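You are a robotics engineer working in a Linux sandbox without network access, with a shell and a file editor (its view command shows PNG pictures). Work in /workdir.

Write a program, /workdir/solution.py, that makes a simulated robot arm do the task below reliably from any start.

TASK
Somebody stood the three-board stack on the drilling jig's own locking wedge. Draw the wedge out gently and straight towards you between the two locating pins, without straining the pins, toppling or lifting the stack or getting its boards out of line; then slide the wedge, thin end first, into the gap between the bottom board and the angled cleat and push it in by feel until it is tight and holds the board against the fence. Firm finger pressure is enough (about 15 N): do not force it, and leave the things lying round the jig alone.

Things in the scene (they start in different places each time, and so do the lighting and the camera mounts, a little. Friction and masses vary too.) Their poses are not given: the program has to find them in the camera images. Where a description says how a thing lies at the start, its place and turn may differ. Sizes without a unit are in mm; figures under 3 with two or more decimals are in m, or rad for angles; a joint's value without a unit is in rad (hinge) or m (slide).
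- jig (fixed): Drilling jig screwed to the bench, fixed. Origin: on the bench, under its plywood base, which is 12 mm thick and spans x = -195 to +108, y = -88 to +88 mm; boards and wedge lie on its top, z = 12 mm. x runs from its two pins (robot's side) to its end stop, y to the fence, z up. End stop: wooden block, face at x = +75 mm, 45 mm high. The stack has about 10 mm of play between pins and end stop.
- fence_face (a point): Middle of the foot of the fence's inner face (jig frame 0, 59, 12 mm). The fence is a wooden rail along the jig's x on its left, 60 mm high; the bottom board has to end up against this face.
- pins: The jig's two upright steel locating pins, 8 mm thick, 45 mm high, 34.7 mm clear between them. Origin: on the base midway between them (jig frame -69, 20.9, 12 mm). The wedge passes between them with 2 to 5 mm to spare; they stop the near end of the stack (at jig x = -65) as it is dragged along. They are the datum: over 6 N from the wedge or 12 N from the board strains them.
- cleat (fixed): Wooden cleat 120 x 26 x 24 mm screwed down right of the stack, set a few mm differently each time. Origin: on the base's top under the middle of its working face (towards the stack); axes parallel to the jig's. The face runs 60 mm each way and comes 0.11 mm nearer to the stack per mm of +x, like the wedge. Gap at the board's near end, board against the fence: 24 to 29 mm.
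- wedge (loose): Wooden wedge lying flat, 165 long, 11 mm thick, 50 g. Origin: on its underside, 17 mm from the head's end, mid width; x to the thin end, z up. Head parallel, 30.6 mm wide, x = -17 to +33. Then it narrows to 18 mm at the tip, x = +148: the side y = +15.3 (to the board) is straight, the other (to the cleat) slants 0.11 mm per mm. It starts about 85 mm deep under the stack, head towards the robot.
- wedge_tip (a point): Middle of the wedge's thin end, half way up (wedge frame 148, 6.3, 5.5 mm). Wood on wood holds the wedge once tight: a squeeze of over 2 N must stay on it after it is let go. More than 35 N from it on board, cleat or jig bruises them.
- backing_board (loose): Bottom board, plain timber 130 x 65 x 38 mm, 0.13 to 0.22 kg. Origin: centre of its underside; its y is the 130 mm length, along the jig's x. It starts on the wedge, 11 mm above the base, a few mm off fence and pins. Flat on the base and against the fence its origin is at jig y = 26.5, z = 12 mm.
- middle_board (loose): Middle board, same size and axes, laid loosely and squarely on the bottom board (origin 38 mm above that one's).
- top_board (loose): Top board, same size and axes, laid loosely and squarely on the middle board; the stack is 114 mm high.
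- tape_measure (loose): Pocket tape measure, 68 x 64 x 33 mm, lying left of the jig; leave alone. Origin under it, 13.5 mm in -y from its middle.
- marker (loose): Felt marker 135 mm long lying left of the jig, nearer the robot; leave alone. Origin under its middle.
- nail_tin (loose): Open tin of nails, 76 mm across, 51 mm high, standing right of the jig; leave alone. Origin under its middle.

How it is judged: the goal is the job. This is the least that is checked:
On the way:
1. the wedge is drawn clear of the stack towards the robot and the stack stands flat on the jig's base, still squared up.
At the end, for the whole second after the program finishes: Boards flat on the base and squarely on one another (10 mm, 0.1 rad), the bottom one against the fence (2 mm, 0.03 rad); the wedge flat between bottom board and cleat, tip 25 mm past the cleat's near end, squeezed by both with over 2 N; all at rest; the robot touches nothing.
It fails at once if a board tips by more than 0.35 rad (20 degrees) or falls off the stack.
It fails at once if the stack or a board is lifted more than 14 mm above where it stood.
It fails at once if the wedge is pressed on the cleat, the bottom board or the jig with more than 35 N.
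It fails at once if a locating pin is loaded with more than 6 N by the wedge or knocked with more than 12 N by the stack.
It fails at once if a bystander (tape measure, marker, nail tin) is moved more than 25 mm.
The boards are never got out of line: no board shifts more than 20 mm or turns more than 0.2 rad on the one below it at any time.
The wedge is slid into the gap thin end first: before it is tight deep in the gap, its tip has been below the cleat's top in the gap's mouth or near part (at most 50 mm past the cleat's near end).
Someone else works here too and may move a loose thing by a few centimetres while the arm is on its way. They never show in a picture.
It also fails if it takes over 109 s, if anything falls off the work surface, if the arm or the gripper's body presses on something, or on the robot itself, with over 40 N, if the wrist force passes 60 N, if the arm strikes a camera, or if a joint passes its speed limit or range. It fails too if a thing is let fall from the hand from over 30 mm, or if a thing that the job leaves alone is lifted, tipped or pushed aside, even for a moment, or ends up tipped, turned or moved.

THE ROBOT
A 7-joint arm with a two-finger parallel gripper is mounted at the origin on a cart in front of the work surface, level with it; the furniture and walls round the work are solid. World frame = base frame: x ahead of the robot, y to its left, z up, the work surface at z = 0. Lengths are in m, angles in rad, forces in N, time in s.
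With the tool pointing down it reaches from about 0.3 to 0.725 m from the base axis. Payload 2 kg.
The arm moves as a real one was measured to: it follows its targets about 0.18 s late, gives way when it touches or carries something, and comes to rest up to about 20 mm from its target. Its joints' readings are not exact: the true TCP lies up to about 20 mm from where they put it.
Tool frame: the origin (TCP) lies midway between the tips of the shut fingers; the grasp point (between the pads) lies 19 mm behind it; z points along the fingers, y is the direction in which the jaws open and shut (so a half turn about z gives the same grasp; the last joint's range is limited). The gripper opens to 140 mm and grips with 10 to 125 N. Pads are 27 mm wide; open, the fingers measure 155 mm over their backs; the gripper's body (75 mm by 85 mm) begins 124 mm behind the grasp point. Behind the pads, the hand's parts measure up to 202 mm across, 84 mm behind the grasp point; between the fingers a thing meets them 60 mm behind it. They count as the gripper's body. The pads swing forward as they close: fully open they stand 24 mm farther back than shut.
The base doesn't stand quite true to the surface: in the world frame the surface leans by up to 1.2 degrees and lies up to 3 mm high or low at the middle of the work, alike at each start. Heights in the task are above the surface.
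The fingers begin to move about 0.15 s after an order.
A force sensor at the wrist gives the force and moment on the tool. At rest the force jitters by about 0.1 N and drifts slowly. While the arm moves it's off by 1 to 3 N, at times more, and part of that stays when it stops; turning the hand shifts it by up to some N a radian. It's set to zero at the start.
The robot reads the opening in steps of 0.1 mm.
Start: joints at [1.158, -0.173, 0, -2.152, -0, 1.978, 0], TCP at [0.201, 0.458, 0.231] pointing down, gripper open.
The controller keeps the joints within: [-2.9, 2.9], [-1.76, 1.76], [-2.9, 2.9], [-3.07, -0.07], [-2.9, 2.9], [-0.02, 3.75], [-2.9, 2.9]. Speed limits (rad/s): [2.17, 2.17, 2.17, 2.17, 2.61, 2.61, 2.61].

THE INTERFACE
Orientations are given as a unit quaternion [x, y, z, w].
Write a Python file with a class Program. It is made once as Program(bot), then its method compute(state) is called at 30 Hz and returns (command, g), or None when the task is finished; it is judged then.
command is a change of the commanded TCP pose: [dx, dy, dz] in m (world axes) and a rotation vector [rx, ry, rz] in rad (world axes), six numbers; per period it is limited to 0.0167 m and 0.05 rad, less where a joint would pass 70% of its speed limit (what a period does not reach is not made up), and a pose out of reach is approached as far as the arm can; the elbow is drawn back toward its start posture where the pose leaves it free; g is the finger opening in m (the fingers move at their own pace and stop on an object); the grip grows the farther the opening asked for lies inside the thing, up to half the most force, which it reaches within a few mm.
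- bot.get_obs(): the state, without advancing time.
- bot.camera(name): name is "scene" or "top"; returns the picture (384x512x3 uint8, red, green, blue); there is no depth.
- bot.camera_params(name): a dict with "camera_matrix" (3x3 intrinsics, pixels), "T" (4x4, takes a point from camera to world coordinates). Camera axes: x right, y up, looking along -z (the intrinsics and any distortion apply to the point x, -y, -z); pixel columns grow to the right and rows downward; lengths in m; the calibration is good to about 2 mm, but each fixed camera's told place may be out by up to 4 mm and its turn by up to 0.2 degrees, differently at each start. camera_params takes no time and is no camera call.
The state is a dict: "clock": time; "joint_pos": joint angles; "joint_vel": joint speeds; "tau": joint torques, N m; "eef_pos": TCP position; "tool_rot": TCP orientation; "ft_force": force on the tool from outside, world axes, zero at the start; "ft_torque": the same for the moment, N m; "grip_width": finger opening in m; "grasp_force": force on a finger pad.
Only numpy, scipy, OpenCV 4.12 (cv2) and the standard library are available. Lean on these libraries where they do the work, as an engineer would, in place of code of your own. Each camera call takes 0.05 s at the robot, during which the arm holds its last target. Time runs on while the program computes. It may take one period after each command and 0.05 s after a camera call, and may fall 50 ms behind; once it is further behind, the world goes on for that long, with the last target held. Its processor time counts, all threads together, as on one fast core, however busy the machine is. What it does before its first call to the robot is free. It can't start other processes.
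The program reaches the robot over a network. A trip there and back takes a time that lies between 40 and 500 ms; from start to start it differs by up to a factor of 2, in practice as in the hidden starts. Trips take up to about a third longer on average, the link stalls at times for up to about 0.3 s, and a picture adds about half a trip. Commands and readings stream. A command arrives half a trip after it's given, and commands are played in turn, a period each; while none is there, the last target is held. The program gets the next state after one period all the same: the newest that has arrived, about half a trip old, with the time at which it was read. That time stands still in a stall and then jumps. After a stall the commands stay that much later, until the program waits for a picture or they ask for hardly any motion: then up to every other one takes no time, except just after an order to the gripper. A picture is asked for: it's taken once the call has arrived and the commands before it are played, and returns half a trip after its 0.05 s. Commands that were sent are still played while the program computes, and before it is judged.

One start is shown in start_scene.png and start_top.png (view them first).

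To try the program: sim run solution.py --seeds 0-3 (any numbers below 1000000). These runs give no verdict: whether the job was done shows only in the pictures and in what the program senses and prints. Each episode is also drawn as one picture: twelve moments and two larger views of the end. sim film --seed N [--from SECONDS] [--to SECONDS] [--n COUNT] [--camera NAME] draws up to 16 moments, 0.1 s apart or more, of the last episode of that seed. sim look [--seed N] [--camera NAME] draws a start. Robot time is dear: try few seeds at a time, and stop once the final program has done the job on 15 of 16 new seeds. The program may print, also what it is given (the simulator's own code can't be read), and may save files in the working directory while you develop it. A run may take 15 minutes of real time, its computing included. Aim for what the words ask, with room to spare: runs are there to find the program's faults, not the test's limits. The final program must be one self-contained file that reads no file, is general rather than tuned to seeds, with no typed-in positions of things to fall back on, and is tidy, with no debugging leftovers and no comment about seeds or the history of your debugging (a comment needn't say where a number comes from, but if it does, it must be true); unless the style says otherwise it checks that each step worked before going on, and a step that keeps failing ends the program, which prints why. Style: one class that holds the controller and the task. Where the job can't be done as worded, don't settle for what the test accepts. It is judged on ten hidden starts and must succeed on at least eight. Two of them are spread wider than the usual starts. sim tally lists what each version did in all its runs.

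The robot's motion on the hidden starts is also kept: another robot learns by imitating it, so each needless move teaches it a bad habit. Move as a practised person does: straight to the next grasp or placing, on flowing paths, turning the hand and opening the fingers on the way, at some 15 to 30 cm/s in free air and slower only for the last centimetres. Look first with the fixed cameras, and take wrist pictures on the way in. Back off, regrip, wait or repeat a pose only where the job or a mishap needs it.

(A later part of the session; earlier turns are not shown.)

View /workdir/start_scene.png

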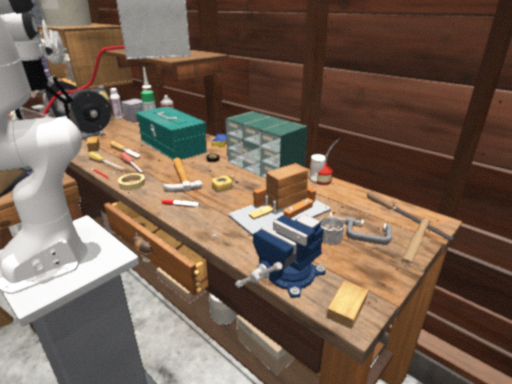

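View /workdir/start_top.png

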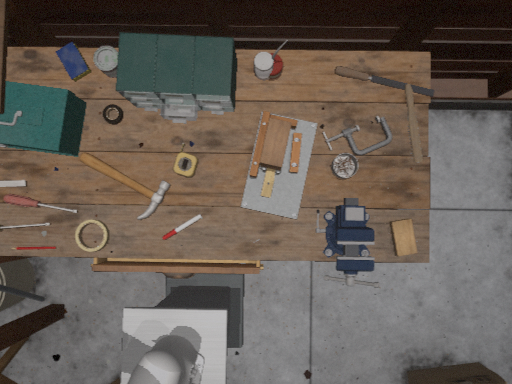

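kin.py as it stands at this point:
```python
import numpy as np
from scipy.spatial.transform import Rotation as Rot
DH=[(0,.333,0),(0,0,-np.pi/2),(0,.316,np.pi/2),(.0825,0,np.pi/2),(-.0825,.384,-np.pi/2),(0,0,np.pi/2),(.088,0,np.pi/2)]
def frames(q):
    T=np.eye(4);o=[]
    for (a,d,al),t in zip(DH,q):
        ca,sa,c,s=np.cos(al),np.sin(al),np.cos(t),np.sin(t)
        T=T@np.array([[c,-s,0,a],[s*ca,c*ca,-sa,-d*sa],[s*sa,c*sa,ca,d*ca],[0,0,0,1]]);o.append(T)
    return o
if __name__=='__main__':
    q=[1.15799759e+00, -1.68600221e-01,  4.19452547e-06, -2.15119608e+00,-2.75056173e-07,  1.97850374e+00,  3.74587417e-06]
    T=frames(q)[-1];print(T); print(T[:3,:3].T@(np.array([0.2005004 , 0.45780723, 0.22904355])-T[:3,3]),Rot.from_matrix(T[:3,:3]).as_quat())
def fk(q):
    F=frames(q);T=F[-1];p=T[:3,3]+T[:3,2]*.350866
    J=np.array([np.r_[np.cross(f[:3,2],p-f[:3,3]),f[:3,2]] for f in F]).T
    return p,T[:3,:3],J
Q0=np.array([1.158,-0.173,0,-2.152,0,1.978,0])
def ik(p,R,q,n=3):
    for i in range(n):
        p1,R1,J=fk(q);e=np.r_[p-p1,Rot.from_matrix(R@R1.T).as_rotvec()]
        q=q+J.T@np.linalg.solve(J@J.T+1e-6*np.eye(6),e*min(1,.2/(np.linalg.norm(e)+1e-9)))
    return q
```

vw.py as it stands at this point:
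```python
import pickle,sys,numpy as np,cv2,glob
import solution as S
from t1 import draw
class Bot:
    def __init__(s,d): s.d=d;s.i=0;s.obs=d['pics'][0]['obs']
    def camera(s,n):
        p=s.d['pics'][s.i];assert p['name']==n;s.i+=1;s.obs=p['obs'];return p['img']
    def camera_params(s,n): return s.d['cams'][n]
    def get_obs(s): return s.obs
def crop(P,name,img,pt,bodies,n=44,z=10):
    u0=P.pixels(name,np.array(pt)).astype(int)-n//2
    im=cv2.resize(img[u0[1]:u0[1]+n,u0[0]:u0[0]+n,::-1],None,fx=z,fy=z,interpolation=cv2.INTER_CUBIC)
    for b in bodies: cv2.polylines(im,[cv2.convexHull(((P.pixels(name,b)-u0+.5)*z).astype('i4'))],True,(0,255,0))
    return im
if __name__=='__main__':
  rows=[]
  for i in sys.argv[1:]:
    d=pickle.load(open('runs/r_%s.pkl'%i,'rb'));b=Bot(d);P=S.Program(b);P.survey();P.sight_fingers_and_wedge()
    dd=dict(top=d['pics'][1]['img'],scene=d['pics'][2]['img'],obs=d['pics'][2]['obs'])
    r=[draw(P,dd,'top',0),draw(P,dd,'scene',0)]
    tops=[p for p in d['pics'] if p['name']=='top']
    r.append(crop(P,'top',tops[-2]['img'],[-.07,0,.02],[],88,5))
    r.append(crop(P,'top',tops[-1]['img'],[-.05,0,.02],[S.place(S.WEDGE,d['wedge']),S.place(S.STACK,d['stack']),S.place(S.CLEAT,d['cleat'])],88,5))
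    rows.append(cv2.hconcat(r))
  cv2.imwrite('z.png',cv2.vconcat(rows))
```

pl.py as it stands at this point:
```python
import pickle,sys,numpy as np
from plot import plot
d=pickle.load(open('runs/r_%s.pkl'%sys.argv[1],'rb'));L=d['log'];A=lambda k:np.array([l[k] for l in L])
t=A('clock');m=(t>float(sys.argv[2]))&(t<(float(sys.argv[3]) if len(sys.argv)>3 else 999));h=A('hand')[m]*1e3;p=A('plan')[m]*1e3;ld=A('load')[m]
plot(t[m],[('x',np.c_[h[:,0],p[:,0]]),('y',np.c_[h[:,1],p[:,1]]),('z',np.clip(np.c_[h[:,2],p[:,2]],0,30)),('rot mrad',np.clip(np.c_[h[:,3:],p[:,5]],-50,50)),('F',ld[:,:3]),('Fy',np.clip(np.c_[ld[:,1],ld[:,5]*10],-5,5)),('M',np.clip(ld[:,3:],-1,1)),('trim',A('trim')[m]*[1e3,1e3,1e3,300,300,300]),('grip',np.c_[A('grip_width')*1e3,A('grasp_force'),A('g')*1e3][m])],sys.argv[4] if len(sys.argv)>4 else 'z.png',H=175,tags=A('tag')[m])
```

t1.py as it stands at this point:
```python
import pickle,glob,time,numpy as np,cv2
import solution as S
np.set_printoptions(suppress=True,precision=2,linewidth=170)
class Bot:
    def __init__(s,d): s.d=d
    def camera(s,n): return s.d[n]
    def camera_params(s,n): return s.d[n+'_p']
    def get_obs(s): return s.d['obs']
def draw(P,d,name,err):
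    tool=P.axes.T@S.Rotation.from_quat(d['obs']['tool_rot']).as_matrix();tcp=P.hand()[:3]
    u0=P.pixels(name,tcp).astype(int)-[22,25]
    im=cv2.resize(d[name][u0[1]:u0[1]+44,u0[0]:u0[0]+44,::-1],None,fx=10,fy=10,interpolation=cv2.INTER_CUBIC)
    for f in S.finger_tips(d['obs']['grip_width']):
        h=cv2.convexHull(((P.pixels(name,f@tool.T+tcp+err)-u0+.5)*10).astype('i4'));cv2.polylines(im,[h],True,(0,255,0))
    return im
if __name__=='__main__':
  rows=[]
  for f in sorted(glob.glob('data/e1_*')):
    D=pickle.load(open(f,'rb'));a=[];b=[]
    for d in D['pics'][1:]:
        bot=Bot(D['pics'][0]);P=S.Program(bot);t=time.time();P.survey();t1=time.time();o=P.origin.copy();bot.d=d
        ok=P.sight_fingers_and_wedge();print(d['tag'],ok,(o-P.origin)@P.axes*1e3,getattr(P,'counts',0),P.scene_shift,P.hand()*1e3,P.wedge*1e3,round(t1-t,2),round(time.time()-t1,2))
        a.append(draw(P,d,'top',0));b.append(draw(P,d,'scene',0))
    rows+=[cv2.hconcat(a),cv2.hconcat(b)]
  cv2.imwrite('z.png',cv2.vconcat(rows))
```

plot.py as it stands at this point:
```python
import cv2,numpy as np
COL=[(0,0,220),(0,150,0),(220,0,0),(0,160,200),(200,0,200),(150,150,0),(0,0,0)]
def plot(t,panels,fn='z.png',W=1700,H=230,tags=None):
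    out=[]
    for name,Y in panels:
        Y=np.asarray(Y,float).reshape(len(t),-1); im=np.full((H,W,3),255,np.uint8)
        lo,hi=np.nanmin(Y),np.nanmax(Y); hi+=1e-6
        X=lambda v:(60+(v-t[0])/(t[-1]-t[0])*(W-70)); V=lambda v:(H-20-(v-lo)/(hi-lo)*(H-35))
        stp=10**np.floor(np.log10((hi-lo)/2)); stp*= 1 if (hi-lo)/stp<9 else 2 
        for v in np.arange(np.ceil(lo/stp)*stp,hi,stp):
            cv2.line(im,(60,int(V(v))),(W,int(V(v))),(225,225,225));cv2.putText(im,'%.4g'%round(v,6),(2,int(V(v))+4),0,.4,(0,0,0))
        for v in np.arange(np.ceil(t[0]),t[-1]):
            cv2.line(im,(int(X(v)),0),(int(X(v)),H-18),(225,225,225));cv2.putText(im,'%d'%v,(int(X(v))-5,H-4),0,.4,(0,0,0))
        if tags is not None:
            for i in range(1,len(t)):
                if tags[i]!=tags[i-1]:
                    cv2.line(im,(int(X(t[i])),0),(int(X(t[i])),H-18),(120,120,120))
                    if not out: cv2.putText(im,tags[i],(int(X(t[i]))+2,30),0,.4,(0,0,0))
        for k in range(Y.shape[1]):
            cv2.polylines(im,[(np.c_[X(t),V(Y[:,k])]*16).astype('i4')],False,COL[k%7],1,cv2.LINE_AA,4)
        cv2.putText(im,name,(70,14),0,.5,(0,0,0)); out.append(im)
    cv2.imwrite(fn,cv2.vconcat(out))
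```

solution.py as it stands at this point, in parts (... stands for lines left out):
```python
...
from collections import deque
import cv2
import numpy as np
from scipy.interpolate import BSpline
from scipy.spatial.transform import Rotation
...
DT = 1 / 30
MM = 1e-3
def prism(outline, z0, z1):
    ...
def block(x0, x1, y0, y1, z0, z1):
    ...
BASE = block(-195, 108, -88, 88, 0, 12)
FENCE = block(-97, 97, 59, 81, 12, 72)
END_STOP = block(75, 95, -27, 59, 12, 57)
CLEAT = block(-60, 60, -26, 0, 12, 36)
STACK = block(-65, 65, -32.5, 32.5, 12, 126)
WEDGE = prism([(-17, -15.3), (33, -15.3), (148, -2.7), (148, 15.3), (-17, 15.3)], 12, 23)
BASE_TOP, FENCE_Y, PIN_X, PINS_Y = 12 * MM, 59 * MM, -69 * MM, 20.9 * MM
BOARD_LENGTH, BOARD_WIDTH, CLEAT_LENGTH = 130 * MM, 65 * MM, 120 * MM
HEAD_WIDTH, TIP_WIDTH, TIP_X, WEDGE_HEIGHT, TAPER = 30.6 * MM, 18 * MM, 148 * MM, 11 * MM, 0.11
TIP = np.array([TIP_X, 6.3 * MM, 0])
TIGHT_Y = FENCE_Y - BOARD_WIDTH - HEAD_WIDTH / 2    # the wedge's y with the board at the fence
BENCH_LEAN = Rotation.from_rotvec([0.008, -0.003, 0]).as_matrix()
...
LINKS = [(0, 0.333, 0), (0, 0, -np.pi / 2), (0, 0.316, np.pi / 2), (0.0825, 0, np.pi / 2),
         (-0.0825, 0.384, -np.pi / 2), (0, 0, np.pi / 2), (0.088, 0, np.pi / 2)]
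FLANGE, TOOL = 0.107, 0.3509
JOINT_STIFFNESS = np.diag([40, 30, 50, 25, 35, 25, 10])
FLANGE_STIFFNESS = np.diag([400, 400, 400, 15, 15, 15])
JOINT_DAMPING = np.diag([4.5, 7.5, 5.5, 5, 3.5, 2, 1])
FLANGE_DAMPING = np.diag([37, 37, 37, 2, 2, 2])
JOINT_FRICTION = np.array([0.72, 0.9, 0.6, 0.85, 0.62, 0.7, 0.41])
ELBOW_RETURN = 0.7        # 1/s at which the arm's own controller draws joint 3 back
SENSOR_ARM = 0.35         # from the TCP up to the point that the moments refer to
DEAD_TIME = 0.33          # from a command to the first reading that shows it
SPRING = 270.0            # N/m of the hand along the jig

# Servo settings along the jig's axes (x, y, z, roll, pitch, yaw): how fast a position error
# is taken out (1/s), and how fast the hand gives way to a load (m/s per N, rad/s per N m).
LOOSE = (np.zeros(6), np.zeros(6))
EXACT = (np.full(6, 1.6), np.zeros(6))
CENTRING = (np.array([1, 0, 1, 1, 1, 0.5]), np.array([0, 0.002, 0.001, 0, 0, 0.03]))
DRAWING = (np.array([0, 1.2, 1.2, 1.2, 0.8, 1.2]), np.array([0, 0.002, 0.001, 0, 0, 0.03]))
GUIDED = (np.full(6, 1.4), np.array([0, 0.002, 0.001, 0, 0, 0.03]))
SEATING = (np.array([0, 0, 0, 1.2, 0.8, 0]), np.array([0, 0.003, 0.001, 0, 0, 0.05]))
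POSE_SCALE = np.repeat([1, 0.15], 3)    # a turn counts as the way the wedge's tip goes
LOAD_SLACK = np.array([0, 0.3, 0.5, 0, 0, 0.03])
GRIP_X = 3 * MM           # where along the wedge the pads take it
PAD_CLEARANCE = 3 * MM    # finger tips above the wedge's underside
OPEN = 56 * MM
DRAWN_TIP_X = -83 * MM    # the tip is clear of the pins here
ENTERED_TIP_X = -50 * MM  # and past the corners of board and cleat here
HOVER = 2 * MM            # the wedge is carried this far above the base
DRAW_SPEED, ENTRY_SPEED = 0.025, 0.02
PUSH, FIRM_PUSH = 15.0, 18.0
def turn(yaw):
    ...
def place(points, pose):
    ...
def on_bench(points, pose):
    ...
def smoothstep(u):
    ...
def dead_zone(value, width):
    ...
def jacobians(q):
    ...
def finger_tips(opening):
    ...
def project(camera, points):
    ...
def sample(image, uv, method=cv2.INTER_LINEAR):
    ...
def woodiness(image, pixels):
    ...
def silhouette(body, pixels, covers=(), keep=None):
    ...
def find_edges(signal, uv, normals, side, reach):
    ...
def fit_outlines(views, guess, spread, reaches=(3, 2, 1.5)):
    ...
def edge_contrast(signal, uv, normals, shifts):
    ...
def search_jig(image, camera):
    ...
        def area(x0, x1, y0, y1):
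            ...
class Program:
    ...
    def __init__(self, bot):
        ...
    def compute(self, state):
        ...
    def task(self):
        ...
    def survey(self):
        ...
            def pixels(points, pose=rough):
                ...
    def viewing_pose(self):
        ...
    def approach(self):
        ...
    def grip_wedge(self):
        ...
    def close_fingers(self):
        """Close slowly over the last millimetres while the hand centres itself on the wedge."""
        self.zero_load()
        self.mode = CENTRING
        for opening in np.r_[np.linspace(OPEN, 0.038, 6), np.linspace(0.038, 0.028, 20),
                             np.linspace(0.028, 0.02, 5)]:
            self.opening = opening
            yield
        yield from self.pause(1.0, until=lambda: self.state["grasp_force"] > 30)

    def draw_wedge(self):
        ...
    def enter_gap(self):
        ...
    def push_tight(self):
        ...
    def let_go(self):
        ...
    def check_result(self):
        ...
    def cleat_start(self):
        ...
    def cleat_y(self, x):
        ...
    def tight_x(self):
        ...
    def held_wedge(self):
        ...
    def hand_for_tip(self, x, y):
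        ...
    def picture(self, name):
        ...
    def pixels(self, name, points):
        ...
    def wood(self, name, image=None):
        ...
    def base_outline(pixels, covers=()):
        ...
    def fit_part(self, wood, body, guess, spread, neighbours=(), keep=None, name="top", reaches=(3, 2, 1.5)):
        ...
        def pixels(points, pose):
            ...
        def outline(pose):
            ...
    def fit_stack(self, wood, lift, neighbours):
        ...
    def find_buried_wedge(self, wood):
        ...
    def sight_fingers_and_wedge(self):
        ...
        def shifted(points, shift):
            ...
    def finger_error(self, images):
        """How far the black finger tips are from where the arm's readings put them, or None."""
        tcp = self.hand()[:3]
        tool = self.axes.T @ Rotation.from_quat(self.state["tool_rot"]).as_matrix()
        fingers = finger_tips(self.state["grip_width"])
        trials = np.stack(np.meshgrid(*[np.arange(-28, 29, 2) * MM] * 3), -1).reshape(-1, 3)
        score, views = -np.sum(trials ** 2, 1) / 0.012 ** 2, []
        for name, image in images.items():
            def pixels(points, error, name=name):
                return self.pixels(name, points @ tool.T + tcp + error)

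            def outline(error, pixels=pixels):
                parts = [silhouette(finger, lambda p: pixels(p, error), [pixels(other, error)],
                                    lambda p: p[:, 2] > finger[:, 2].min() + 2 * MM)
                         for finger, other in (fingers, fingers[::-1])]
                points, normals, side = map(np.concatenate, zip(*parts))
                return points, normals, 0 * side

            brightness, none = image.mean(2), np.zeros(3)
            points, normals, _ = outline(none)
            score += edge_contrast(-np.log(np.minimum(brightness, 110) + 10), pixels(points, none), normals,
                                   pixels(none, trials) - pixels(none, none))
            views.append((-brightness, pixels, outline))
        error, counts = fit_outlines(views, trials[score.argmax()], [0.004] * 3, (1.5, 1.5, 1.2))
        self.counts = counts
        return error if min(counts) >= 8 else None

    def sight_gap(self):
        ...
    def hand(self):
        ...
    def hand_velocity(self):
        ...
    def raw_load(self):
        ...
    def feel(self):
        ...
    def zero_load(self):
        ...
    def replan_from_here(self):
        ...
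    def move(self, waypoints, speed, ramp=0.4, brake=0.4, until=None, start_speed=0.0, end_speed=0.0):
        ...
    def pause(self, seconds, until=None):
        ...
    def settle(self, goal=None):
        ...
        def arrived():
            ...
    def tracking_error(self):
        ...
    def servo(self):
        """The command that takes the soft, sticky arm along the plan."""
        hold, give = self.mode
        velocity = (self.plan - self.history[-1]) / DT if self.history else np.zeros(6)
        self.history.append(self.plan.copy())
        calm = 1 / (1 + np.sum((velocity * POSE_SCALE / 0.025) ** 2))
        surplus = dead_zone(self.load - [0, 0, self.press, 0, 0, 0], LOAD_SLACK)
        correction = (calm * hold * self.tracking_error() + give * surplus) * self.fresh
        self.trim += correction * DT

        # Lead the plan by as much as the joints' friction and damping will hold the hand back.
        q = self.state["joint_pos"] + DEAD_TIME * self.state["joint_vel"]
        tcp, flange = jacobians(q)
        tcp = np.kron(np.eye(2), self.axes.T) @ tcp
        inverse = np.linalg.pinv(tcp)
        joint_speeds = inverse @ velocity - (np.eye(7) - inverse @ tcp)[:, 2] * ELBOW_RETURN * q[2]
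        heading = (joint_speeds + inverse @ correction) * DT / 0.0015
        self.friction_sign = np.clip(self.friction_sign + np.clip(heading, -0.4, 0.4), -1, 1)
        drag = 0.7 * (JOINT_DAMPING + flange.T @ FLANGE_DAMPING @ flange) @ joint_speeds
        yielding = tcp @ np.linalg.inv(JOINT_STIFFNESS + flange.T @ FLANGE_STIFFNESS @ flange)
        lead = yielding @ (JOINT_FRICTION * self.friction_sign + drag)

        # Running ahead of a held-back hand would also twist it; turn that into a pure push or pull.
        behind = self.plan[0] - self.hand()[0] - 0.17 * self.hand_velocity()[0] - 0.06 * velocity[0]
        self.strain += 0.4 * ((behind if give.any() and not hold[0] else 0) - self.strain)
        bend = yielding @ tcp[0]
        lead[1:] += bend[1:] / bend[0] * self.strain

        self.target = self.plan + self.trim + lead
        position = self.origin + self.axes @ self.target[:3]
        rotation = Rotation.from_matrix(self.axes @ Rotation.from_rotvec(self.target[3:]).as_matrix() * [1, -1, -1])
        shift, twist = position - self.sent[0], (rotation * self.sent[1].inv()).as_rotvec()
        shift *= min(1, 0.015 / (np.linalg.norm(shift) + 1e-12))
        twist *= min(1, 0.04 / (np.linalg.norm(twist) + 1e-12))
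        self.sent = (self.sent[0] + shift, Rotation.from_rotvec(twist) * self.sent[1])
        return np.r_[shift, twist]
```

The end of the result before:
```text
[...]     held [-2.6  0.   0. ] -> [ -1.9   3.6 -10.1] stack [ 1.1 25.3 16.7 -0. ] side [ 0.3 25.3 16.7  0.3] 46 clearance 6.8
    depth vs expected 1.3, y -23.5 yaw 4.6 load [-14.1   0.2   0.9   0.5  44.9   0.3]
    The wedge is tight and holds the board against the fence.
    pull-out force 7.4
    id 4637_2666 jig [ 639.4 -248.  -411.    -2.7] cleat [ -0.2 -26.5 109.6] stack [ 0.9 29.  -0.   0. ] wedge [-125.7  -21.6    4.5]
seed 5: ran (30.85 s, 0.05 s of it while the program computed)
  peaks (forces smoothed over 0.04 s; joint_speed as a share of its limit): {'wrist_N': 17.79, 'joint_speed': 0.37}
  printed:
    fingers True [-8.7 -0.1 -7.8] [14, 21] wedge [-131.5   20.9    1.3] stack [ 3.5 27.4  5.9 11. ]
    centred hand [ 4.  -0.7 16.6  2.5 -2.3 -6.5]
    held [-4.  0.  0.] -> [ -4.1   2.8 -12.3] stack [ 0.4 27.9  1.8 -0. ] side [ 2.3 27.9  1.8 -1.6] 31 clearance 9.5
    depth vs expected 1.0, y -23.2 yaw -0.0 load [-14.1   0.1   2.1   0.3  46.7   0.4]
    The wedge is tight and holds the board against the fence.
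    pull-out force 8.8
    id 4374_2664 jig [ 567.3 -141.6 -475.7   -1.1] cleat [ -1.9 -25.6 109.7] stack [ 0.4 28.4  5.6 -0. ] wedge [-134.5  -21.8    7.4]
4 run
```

```bash
cd /workdir; mkdir -p old; mv runs/r_4600_2600.pkl old/; cp runs/* old/; cat > cal.py <<'E'
import pickle,glob,numpy as np,sys
import solution as S
from kin import *
from vw import Bot
from scipy.optimize import least_squares
np.set_printoptions(suppress=True,precision=1,linewidth=190)
E=[]
for f in sorted(glob.glob('runs/r_*')):
    d=pickle.load(open(f,'rb'));b=Bot(d);P=S.Program(b);P.survey()
    if not P.sight_fingers_and_wedge():continue
    e=dict(f=f,jig=P.jig,ax=P.axes,w=P.wedge.copy(),q1=b.obs['joint_pos'],m1=P.hand()[:3]);L=d['log']
    i1=next(i for i,l in enumerate(L) if l['grasp_force']>20);i0=max(i for i in range(i1) if L[i]['grip_width']>.05)
    c=[l for l in L[i0:i1] if abs(l['load'][1]-L[i0]['load'][1])>.2 and l['grip_width']>.031]
    l=c[0] if c else L[i1-3];e['q2']=l['joint_pos'];e['m2']=P.wedge[1]-(np.sign(l['load'][1]-L[i0]['load'][1])*(l['grip_width']-.0306)/2 if c else 0);e['qg']=L[i1+3]['joint_pos']
    p=d['pics'][3];wood=P.wood('top',p['img'].astype('f4'));h=min(L,key=lambda l:abs(l['clock']-p['obs']['clock']))['hand']
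    e['m3'],_=P.fit_part(wood,S.WEDGE,[h[0]-.003,h[1]+.002,0],[.005,.005,.05],keep=lambda p:p[:,0]>.06);e['q3']=p['obs']['joint_pos']
    i=max(i for i,l in enumerate(L) if l['load'][0]<-12);e['q4']=L[i]['joint_pos'];E.append(e)
pickle.dump(E,open('cal.pkl','wb'))
def H(e,q,dq,c):
    p,R,_=fk(q+dq);ax=e['ax']@S.turn(c[3]);return (p-e['jig'][[0,1,3]])@ax+c[:3],ax.T@R
def res(x,show=False):
    dq=x[:7];r=[dq/.012]
    for k,e in enumerate(E):
        c=x[7+4*k:11+4*k];p1,_=H(e,e['q1'],dq,c);p2,_=H(e,e['q2'],dq,c);pg,Rg=H(e,e['qg'],dq,c);p3,R3=H(e,e['q3'],dq,c);p4,R4=H(e,e['q4'],dq,c)
        t3=p3+R3[:,0]*.115;w=e['m3']
        v=np.r_[p1-e['m1'],p2[1]-e['m2'],(p3[0]-w[0])-(pg[0]-e['w'][0]),t3[1]-w[1]-.118*w[2],R3[1,0]-w[2],p4[1]+.0213,R4[1,0],p4[2]-pg[2],c]
        if show:print(e['f'][7:16],v*1e3)
        r.append(v/np.array([1,1,1,1,.8,.5,6,.5,3,.7,3,3,3,2])*1e3)
    return np.concatenate(r)
x0=np.zeros(7+4*len(E))
s=least_squares(lambda y:res(np.r_[np.zeros(7),y]),x0[7:]);print('no offsets',s.cost);res(np.r_[np.zeros(7),s.x],True)
s=least_squares(res,x0);print('offsets',s.cost,s.x[:7]*1e3,np.sqrt(np.diag(np.linalg.inv(s.jac.T@s.jac)))[:7]*1e3);res(s.x,True)
E
python cal.py; python pl.py 4637_2666 4 24 z0.png
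```

View /workdir/z0.png

```text
no offsets 163.611226312347
4374_2664 [ 0.9  2.8  0.8  0.  -0.6  1.2  7.7 -2.   8.1  0.  -7.9  2.  -7.   4.3]
4463_2720 [ 0.8  3.   0.1 -1.2 -1.   1.  11.6 -1.7  9.4  0.  -7.2  6.4 -0.9  5.7]
4596_2537 [ 0.6  0.9  0.2 -1.2  0.1  1.3  6.9 -1.3  3.6  0.8 -5.4  3.5 -2.2  2.9]
4618_2725 [ 0.7  2.8  0.1 -0.1 -0.7  0.9 -0.  -1.6  5.5  0.3 -6.6  1.5 -0.8  2.2]
4619_2652 [  1.1   3.1   0.5  -0.4  -0.3   0.5   6.   -1.6   5.7   0.6 -10.1  12.6  -4.4   3.3]
4637_2666 [  1.4   3.7   0.8  -0.4  -1.2   1.2   8.3  -2.2   9.8   0.1 -12.4   5.6  -7.4   4.6]
offsets 19.86063358813333 [  6.3   2.7   2.4  -5.5  18.3 -13.3   4.2] [5.5 3.9 4.2 3.6 3.8 5.8 4.2]
4374_2664 [-0.   0.2  0.2  0.9  0.  -0.2  0.4 -0.1  1.3  0.2  0.1  0.1 -1.9  0.6]
4463_2720 [-0.1  0.4 -0.5  0.1 -0.4 -0.2  4.6  0.   3.6  0.2  1.   2.1  4.8  2. ]
4596_2537 [-0.3 -0.8 -0.3  0.5  0.8  0.2 -0.2 -0.2 -3.7  0.5  2.9  1.8  3.  -1.1]
4618_2725 [-0.1  0.5 -0.4  0.4 -0.  -0.1 -7.2 -0.  -1.2  0.4  1.1 -3.4  3.9 -1.6]
4619_2652 [ 0.4  0.1 -0.1  0.8  0.4 -0.2 -0.9 -0.2 -0.9  0.4 -3.2  4.8  1.1 -0.2]
4637_2666 [ 0.5  0.8  0.2  0.7 -0.7 -0.1  0.9 -0.3  3.9  0.2 -4.6 -0.6 -1.8  1.4]
```

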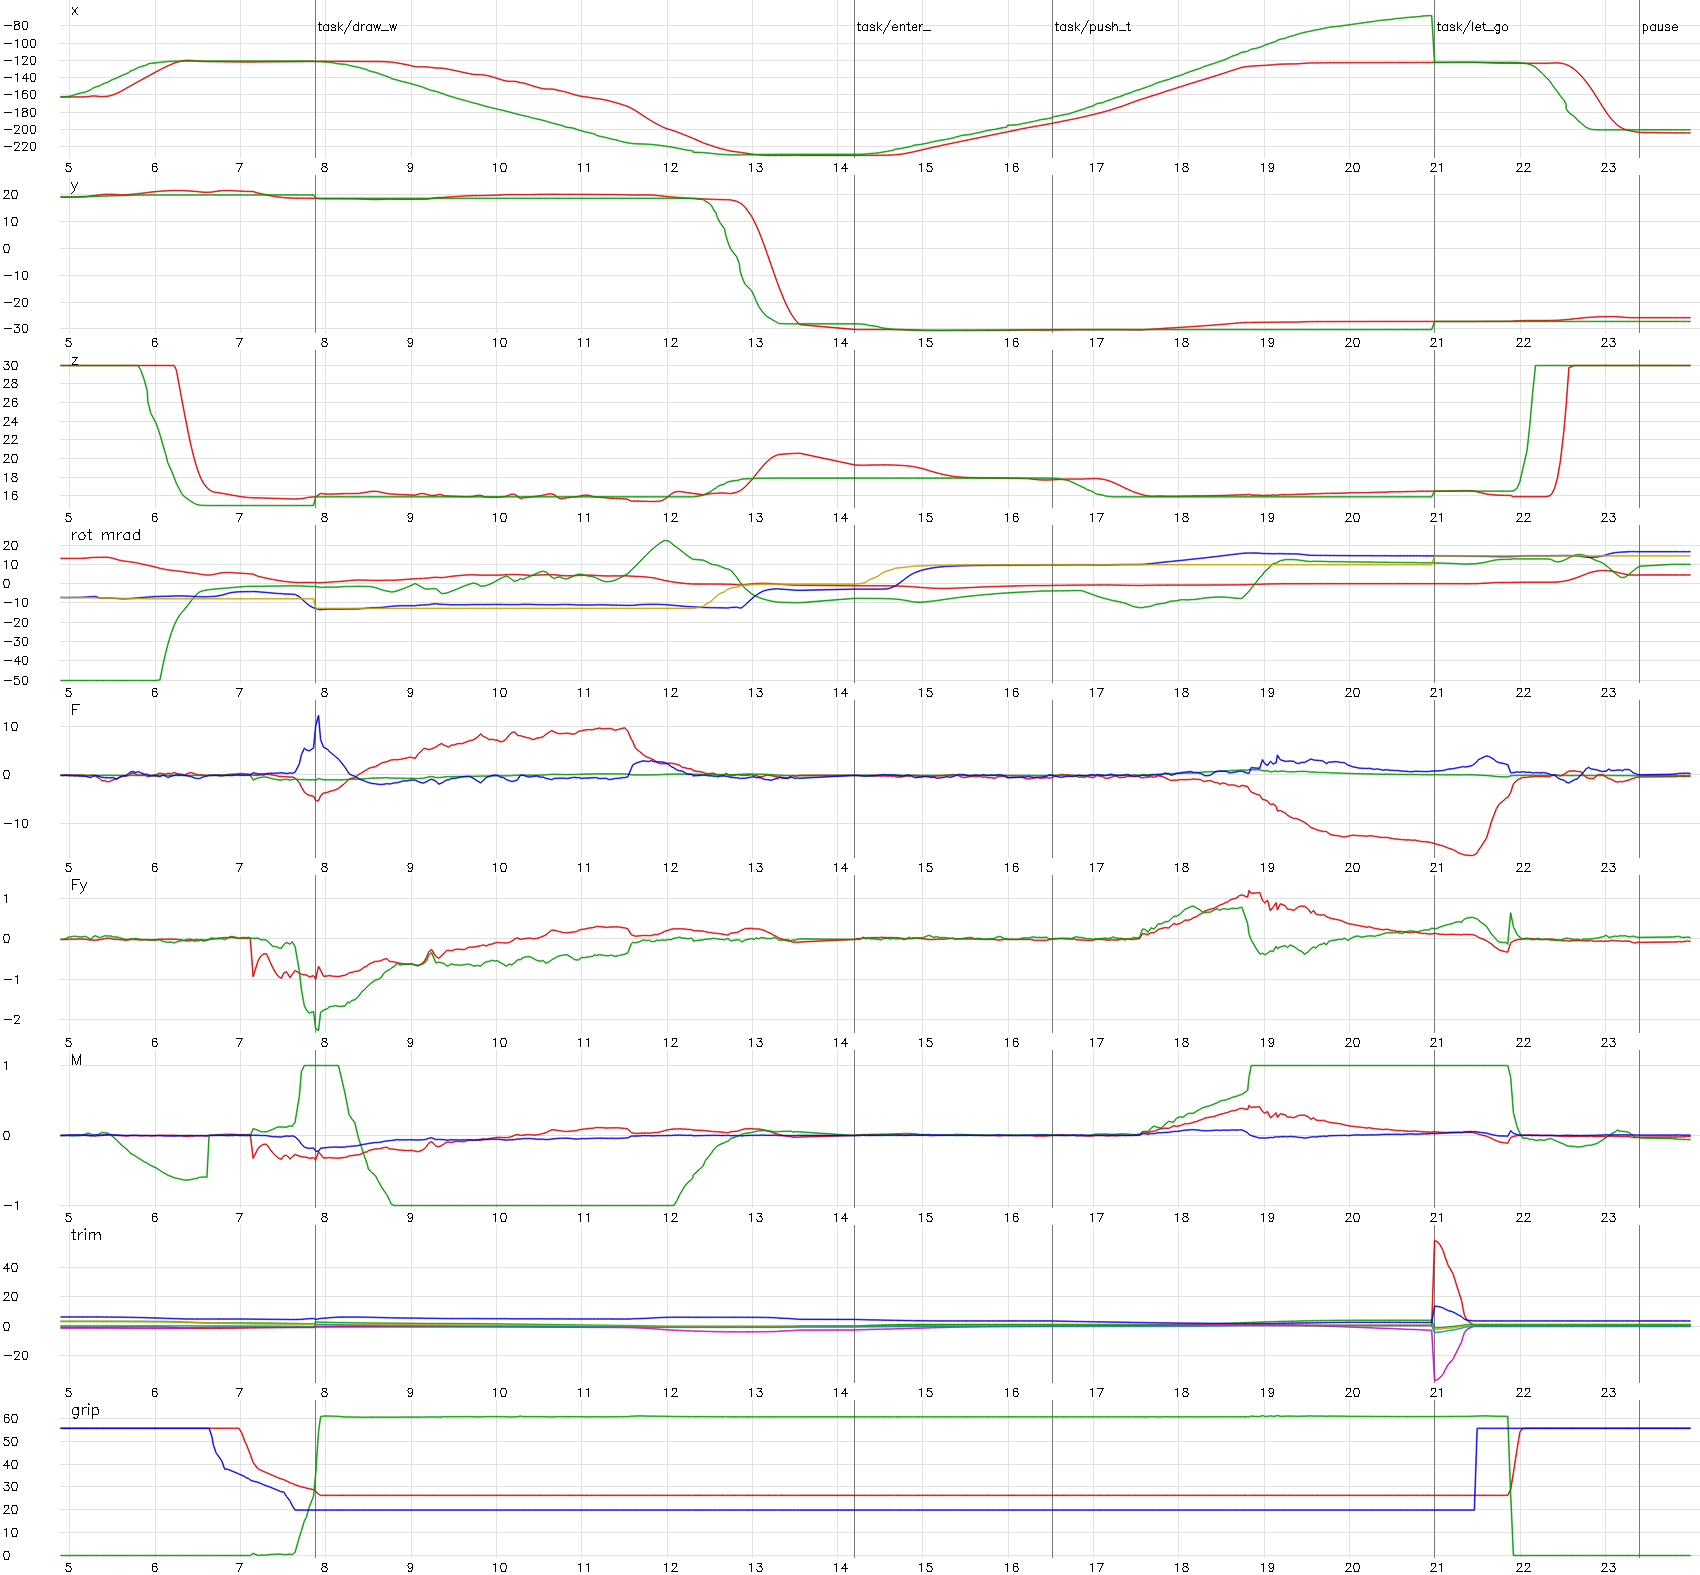

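```bash
cd /workdir; cat > ed4.py <<'E'
exec(open('edlib.py').read())
rep("ELBOW_RETURN =","JOINT_OFFSETS = np.array([6, 3, 2, -5, 18, -13, 4]) * 1e-3    # true minus read, calibrated by camera\nELBOW_RETURN =")
method('hand','''
    def tool(self):
        """The tool's measured position and rotation in the jig's frame."""
        misread = jacobians(self.state["joint_pos"])[0] @ JOINT_OFFSETS
        rotation = Rotation.from_rotvec(misread[3:]) * Rotation.from_quat(self.state["tool_rot"])
        return (self.state["eef_pos"] + misread[:3] - self.origin) @ self.axes, self.axes.T @ rotation.as_matrix()

    def hand(self):
        """The hand's measured pose, in the same terms as the plan."""
        position, rotation = self.tool()
        return np.r_[position, Rotation.from_matrix(rotation * [1, -1, -1]).as_rotvec()]
''')
rep("""        tcp = self.hand()[:3]
        tool = self.axes.T @ Rotation.from_quat(self.state["tool_rot"]).as_matrix()
""","""        tcp, tool = self.tool()
""")
rep("""        position = self.origin + self.axes @ self.target[:3]
        rotation = Rotation.from_matrix(self.axes @ Rotation.from_rotvec(self.target[3:]).as_matrix() * [1, -1, -1])
""","""        reading = self.target - tcp @ JOINT_OFFSETS
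        position = self.origin + self.axes @ reading[:3]
        rotation = Rotation.from_matrix(self.axes @ Rotation.from_rotvec(reading[3:]).as_matrix() * [1, -1, -1])
""")
rep("""np.r_[np.linspace(OPEN, 0.038, 6), np.linspace(0.038, 0.028, 20),
                             np.linspace(0.028, 0.02, 5)]:""","np.r_[np.linspace(OPEN, 0.038, 6), np.linspace(0.038, 0.025, 27)]:")
open('solution.py','w').write(s)
E
python ed4.py; sed -i "s/    tool=P.axes.T.*/    tcp,tool=P.tool()/" t1.py
cat > a10.py <<'E'
import pickle,glob,numpy as np,cv2
import solution as S
from vw import Bot
from t1 import draw
from plot import plot
np.set_printoptions(suppress=True,precision=1,linewidth=190)
pan=[];ys=np.arange(-.025,.015,.0005);a=[];bb=[]
for f in sorted(glob.glob('runs/r_*')):
    d=pickle.load(open(f,'rb'));b=Bot(d);P=S.Program(b);P.survey();o=P.origin.copy();P.sight_fingers_and_wedge();print(f,(o-P.origin)@P.axes*1e3,P.counts)
    dd=dict(top=d['pics'][1]['img'],scene=d['pics'][2]['img'],obs=d['pics'][2]['obs'])
    a.append(cv2.resize(draw(P,dd,'top',0),(300,300),interpolation=cv2.INTER_AREA));bb.append(cv2.resize(draw(P,dd,'scene',0),(300,300),interpolation=cv2.INTER_AREA))
    c=(P.cameras['top']['T'][:3,3]-P.origin)@P.axes;tops=[p for p in d['pics'] if p['name']=='top'];Y=[]
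    for p,z,xs in ((tops[0],.023,(-.05,-.01)),(tops[2],.012,(-.05,-.01)),(tops[-1],.012,(.03,.055))):
        X,Yy=np.meshgrid(np.linspace(*xs,40),ys);Y.append(S.sample(P.wood('top',p['img'].astype('f4')),P.pixels('top',np.stack([X,Yy,0*X+z],-1)),cv2.INTER_CUBIC).mean(1))
    pan.append(('%s side width %.1f'%(f,(-.006-c[1])*114/(c[2]-.126)),np.array(Y).T))
plot(ys*1000,pan,H=170);cv2.imwrite('z2.png',cv2.vconcat([cv2.hconcat(a[:6]),cv2.hconcat(bb[:6])]))
E
python a10.py
```

View /workdir/z.png

View /workdir/z2.png

```text
runs/r_4374_2664.pkl [-0.   0.5 -2.7] [14, 22]
runs/r_4463_2720.pkl [0.8 2.4 5.3] [10, 19]
runs/r_4596_2537.pkl [2.4 2.7 3. ] [12, 23]
runs/r_4618_2725.pkl [ 0.3 -3.8  4.2] [9, 26]
runs/r_4619_2652.pkl [-4.   5.2  1. ] [14, 28]
runs/r_4637_2666.pkl [-5.6 -0.8 -2.1] [9, 25]
```

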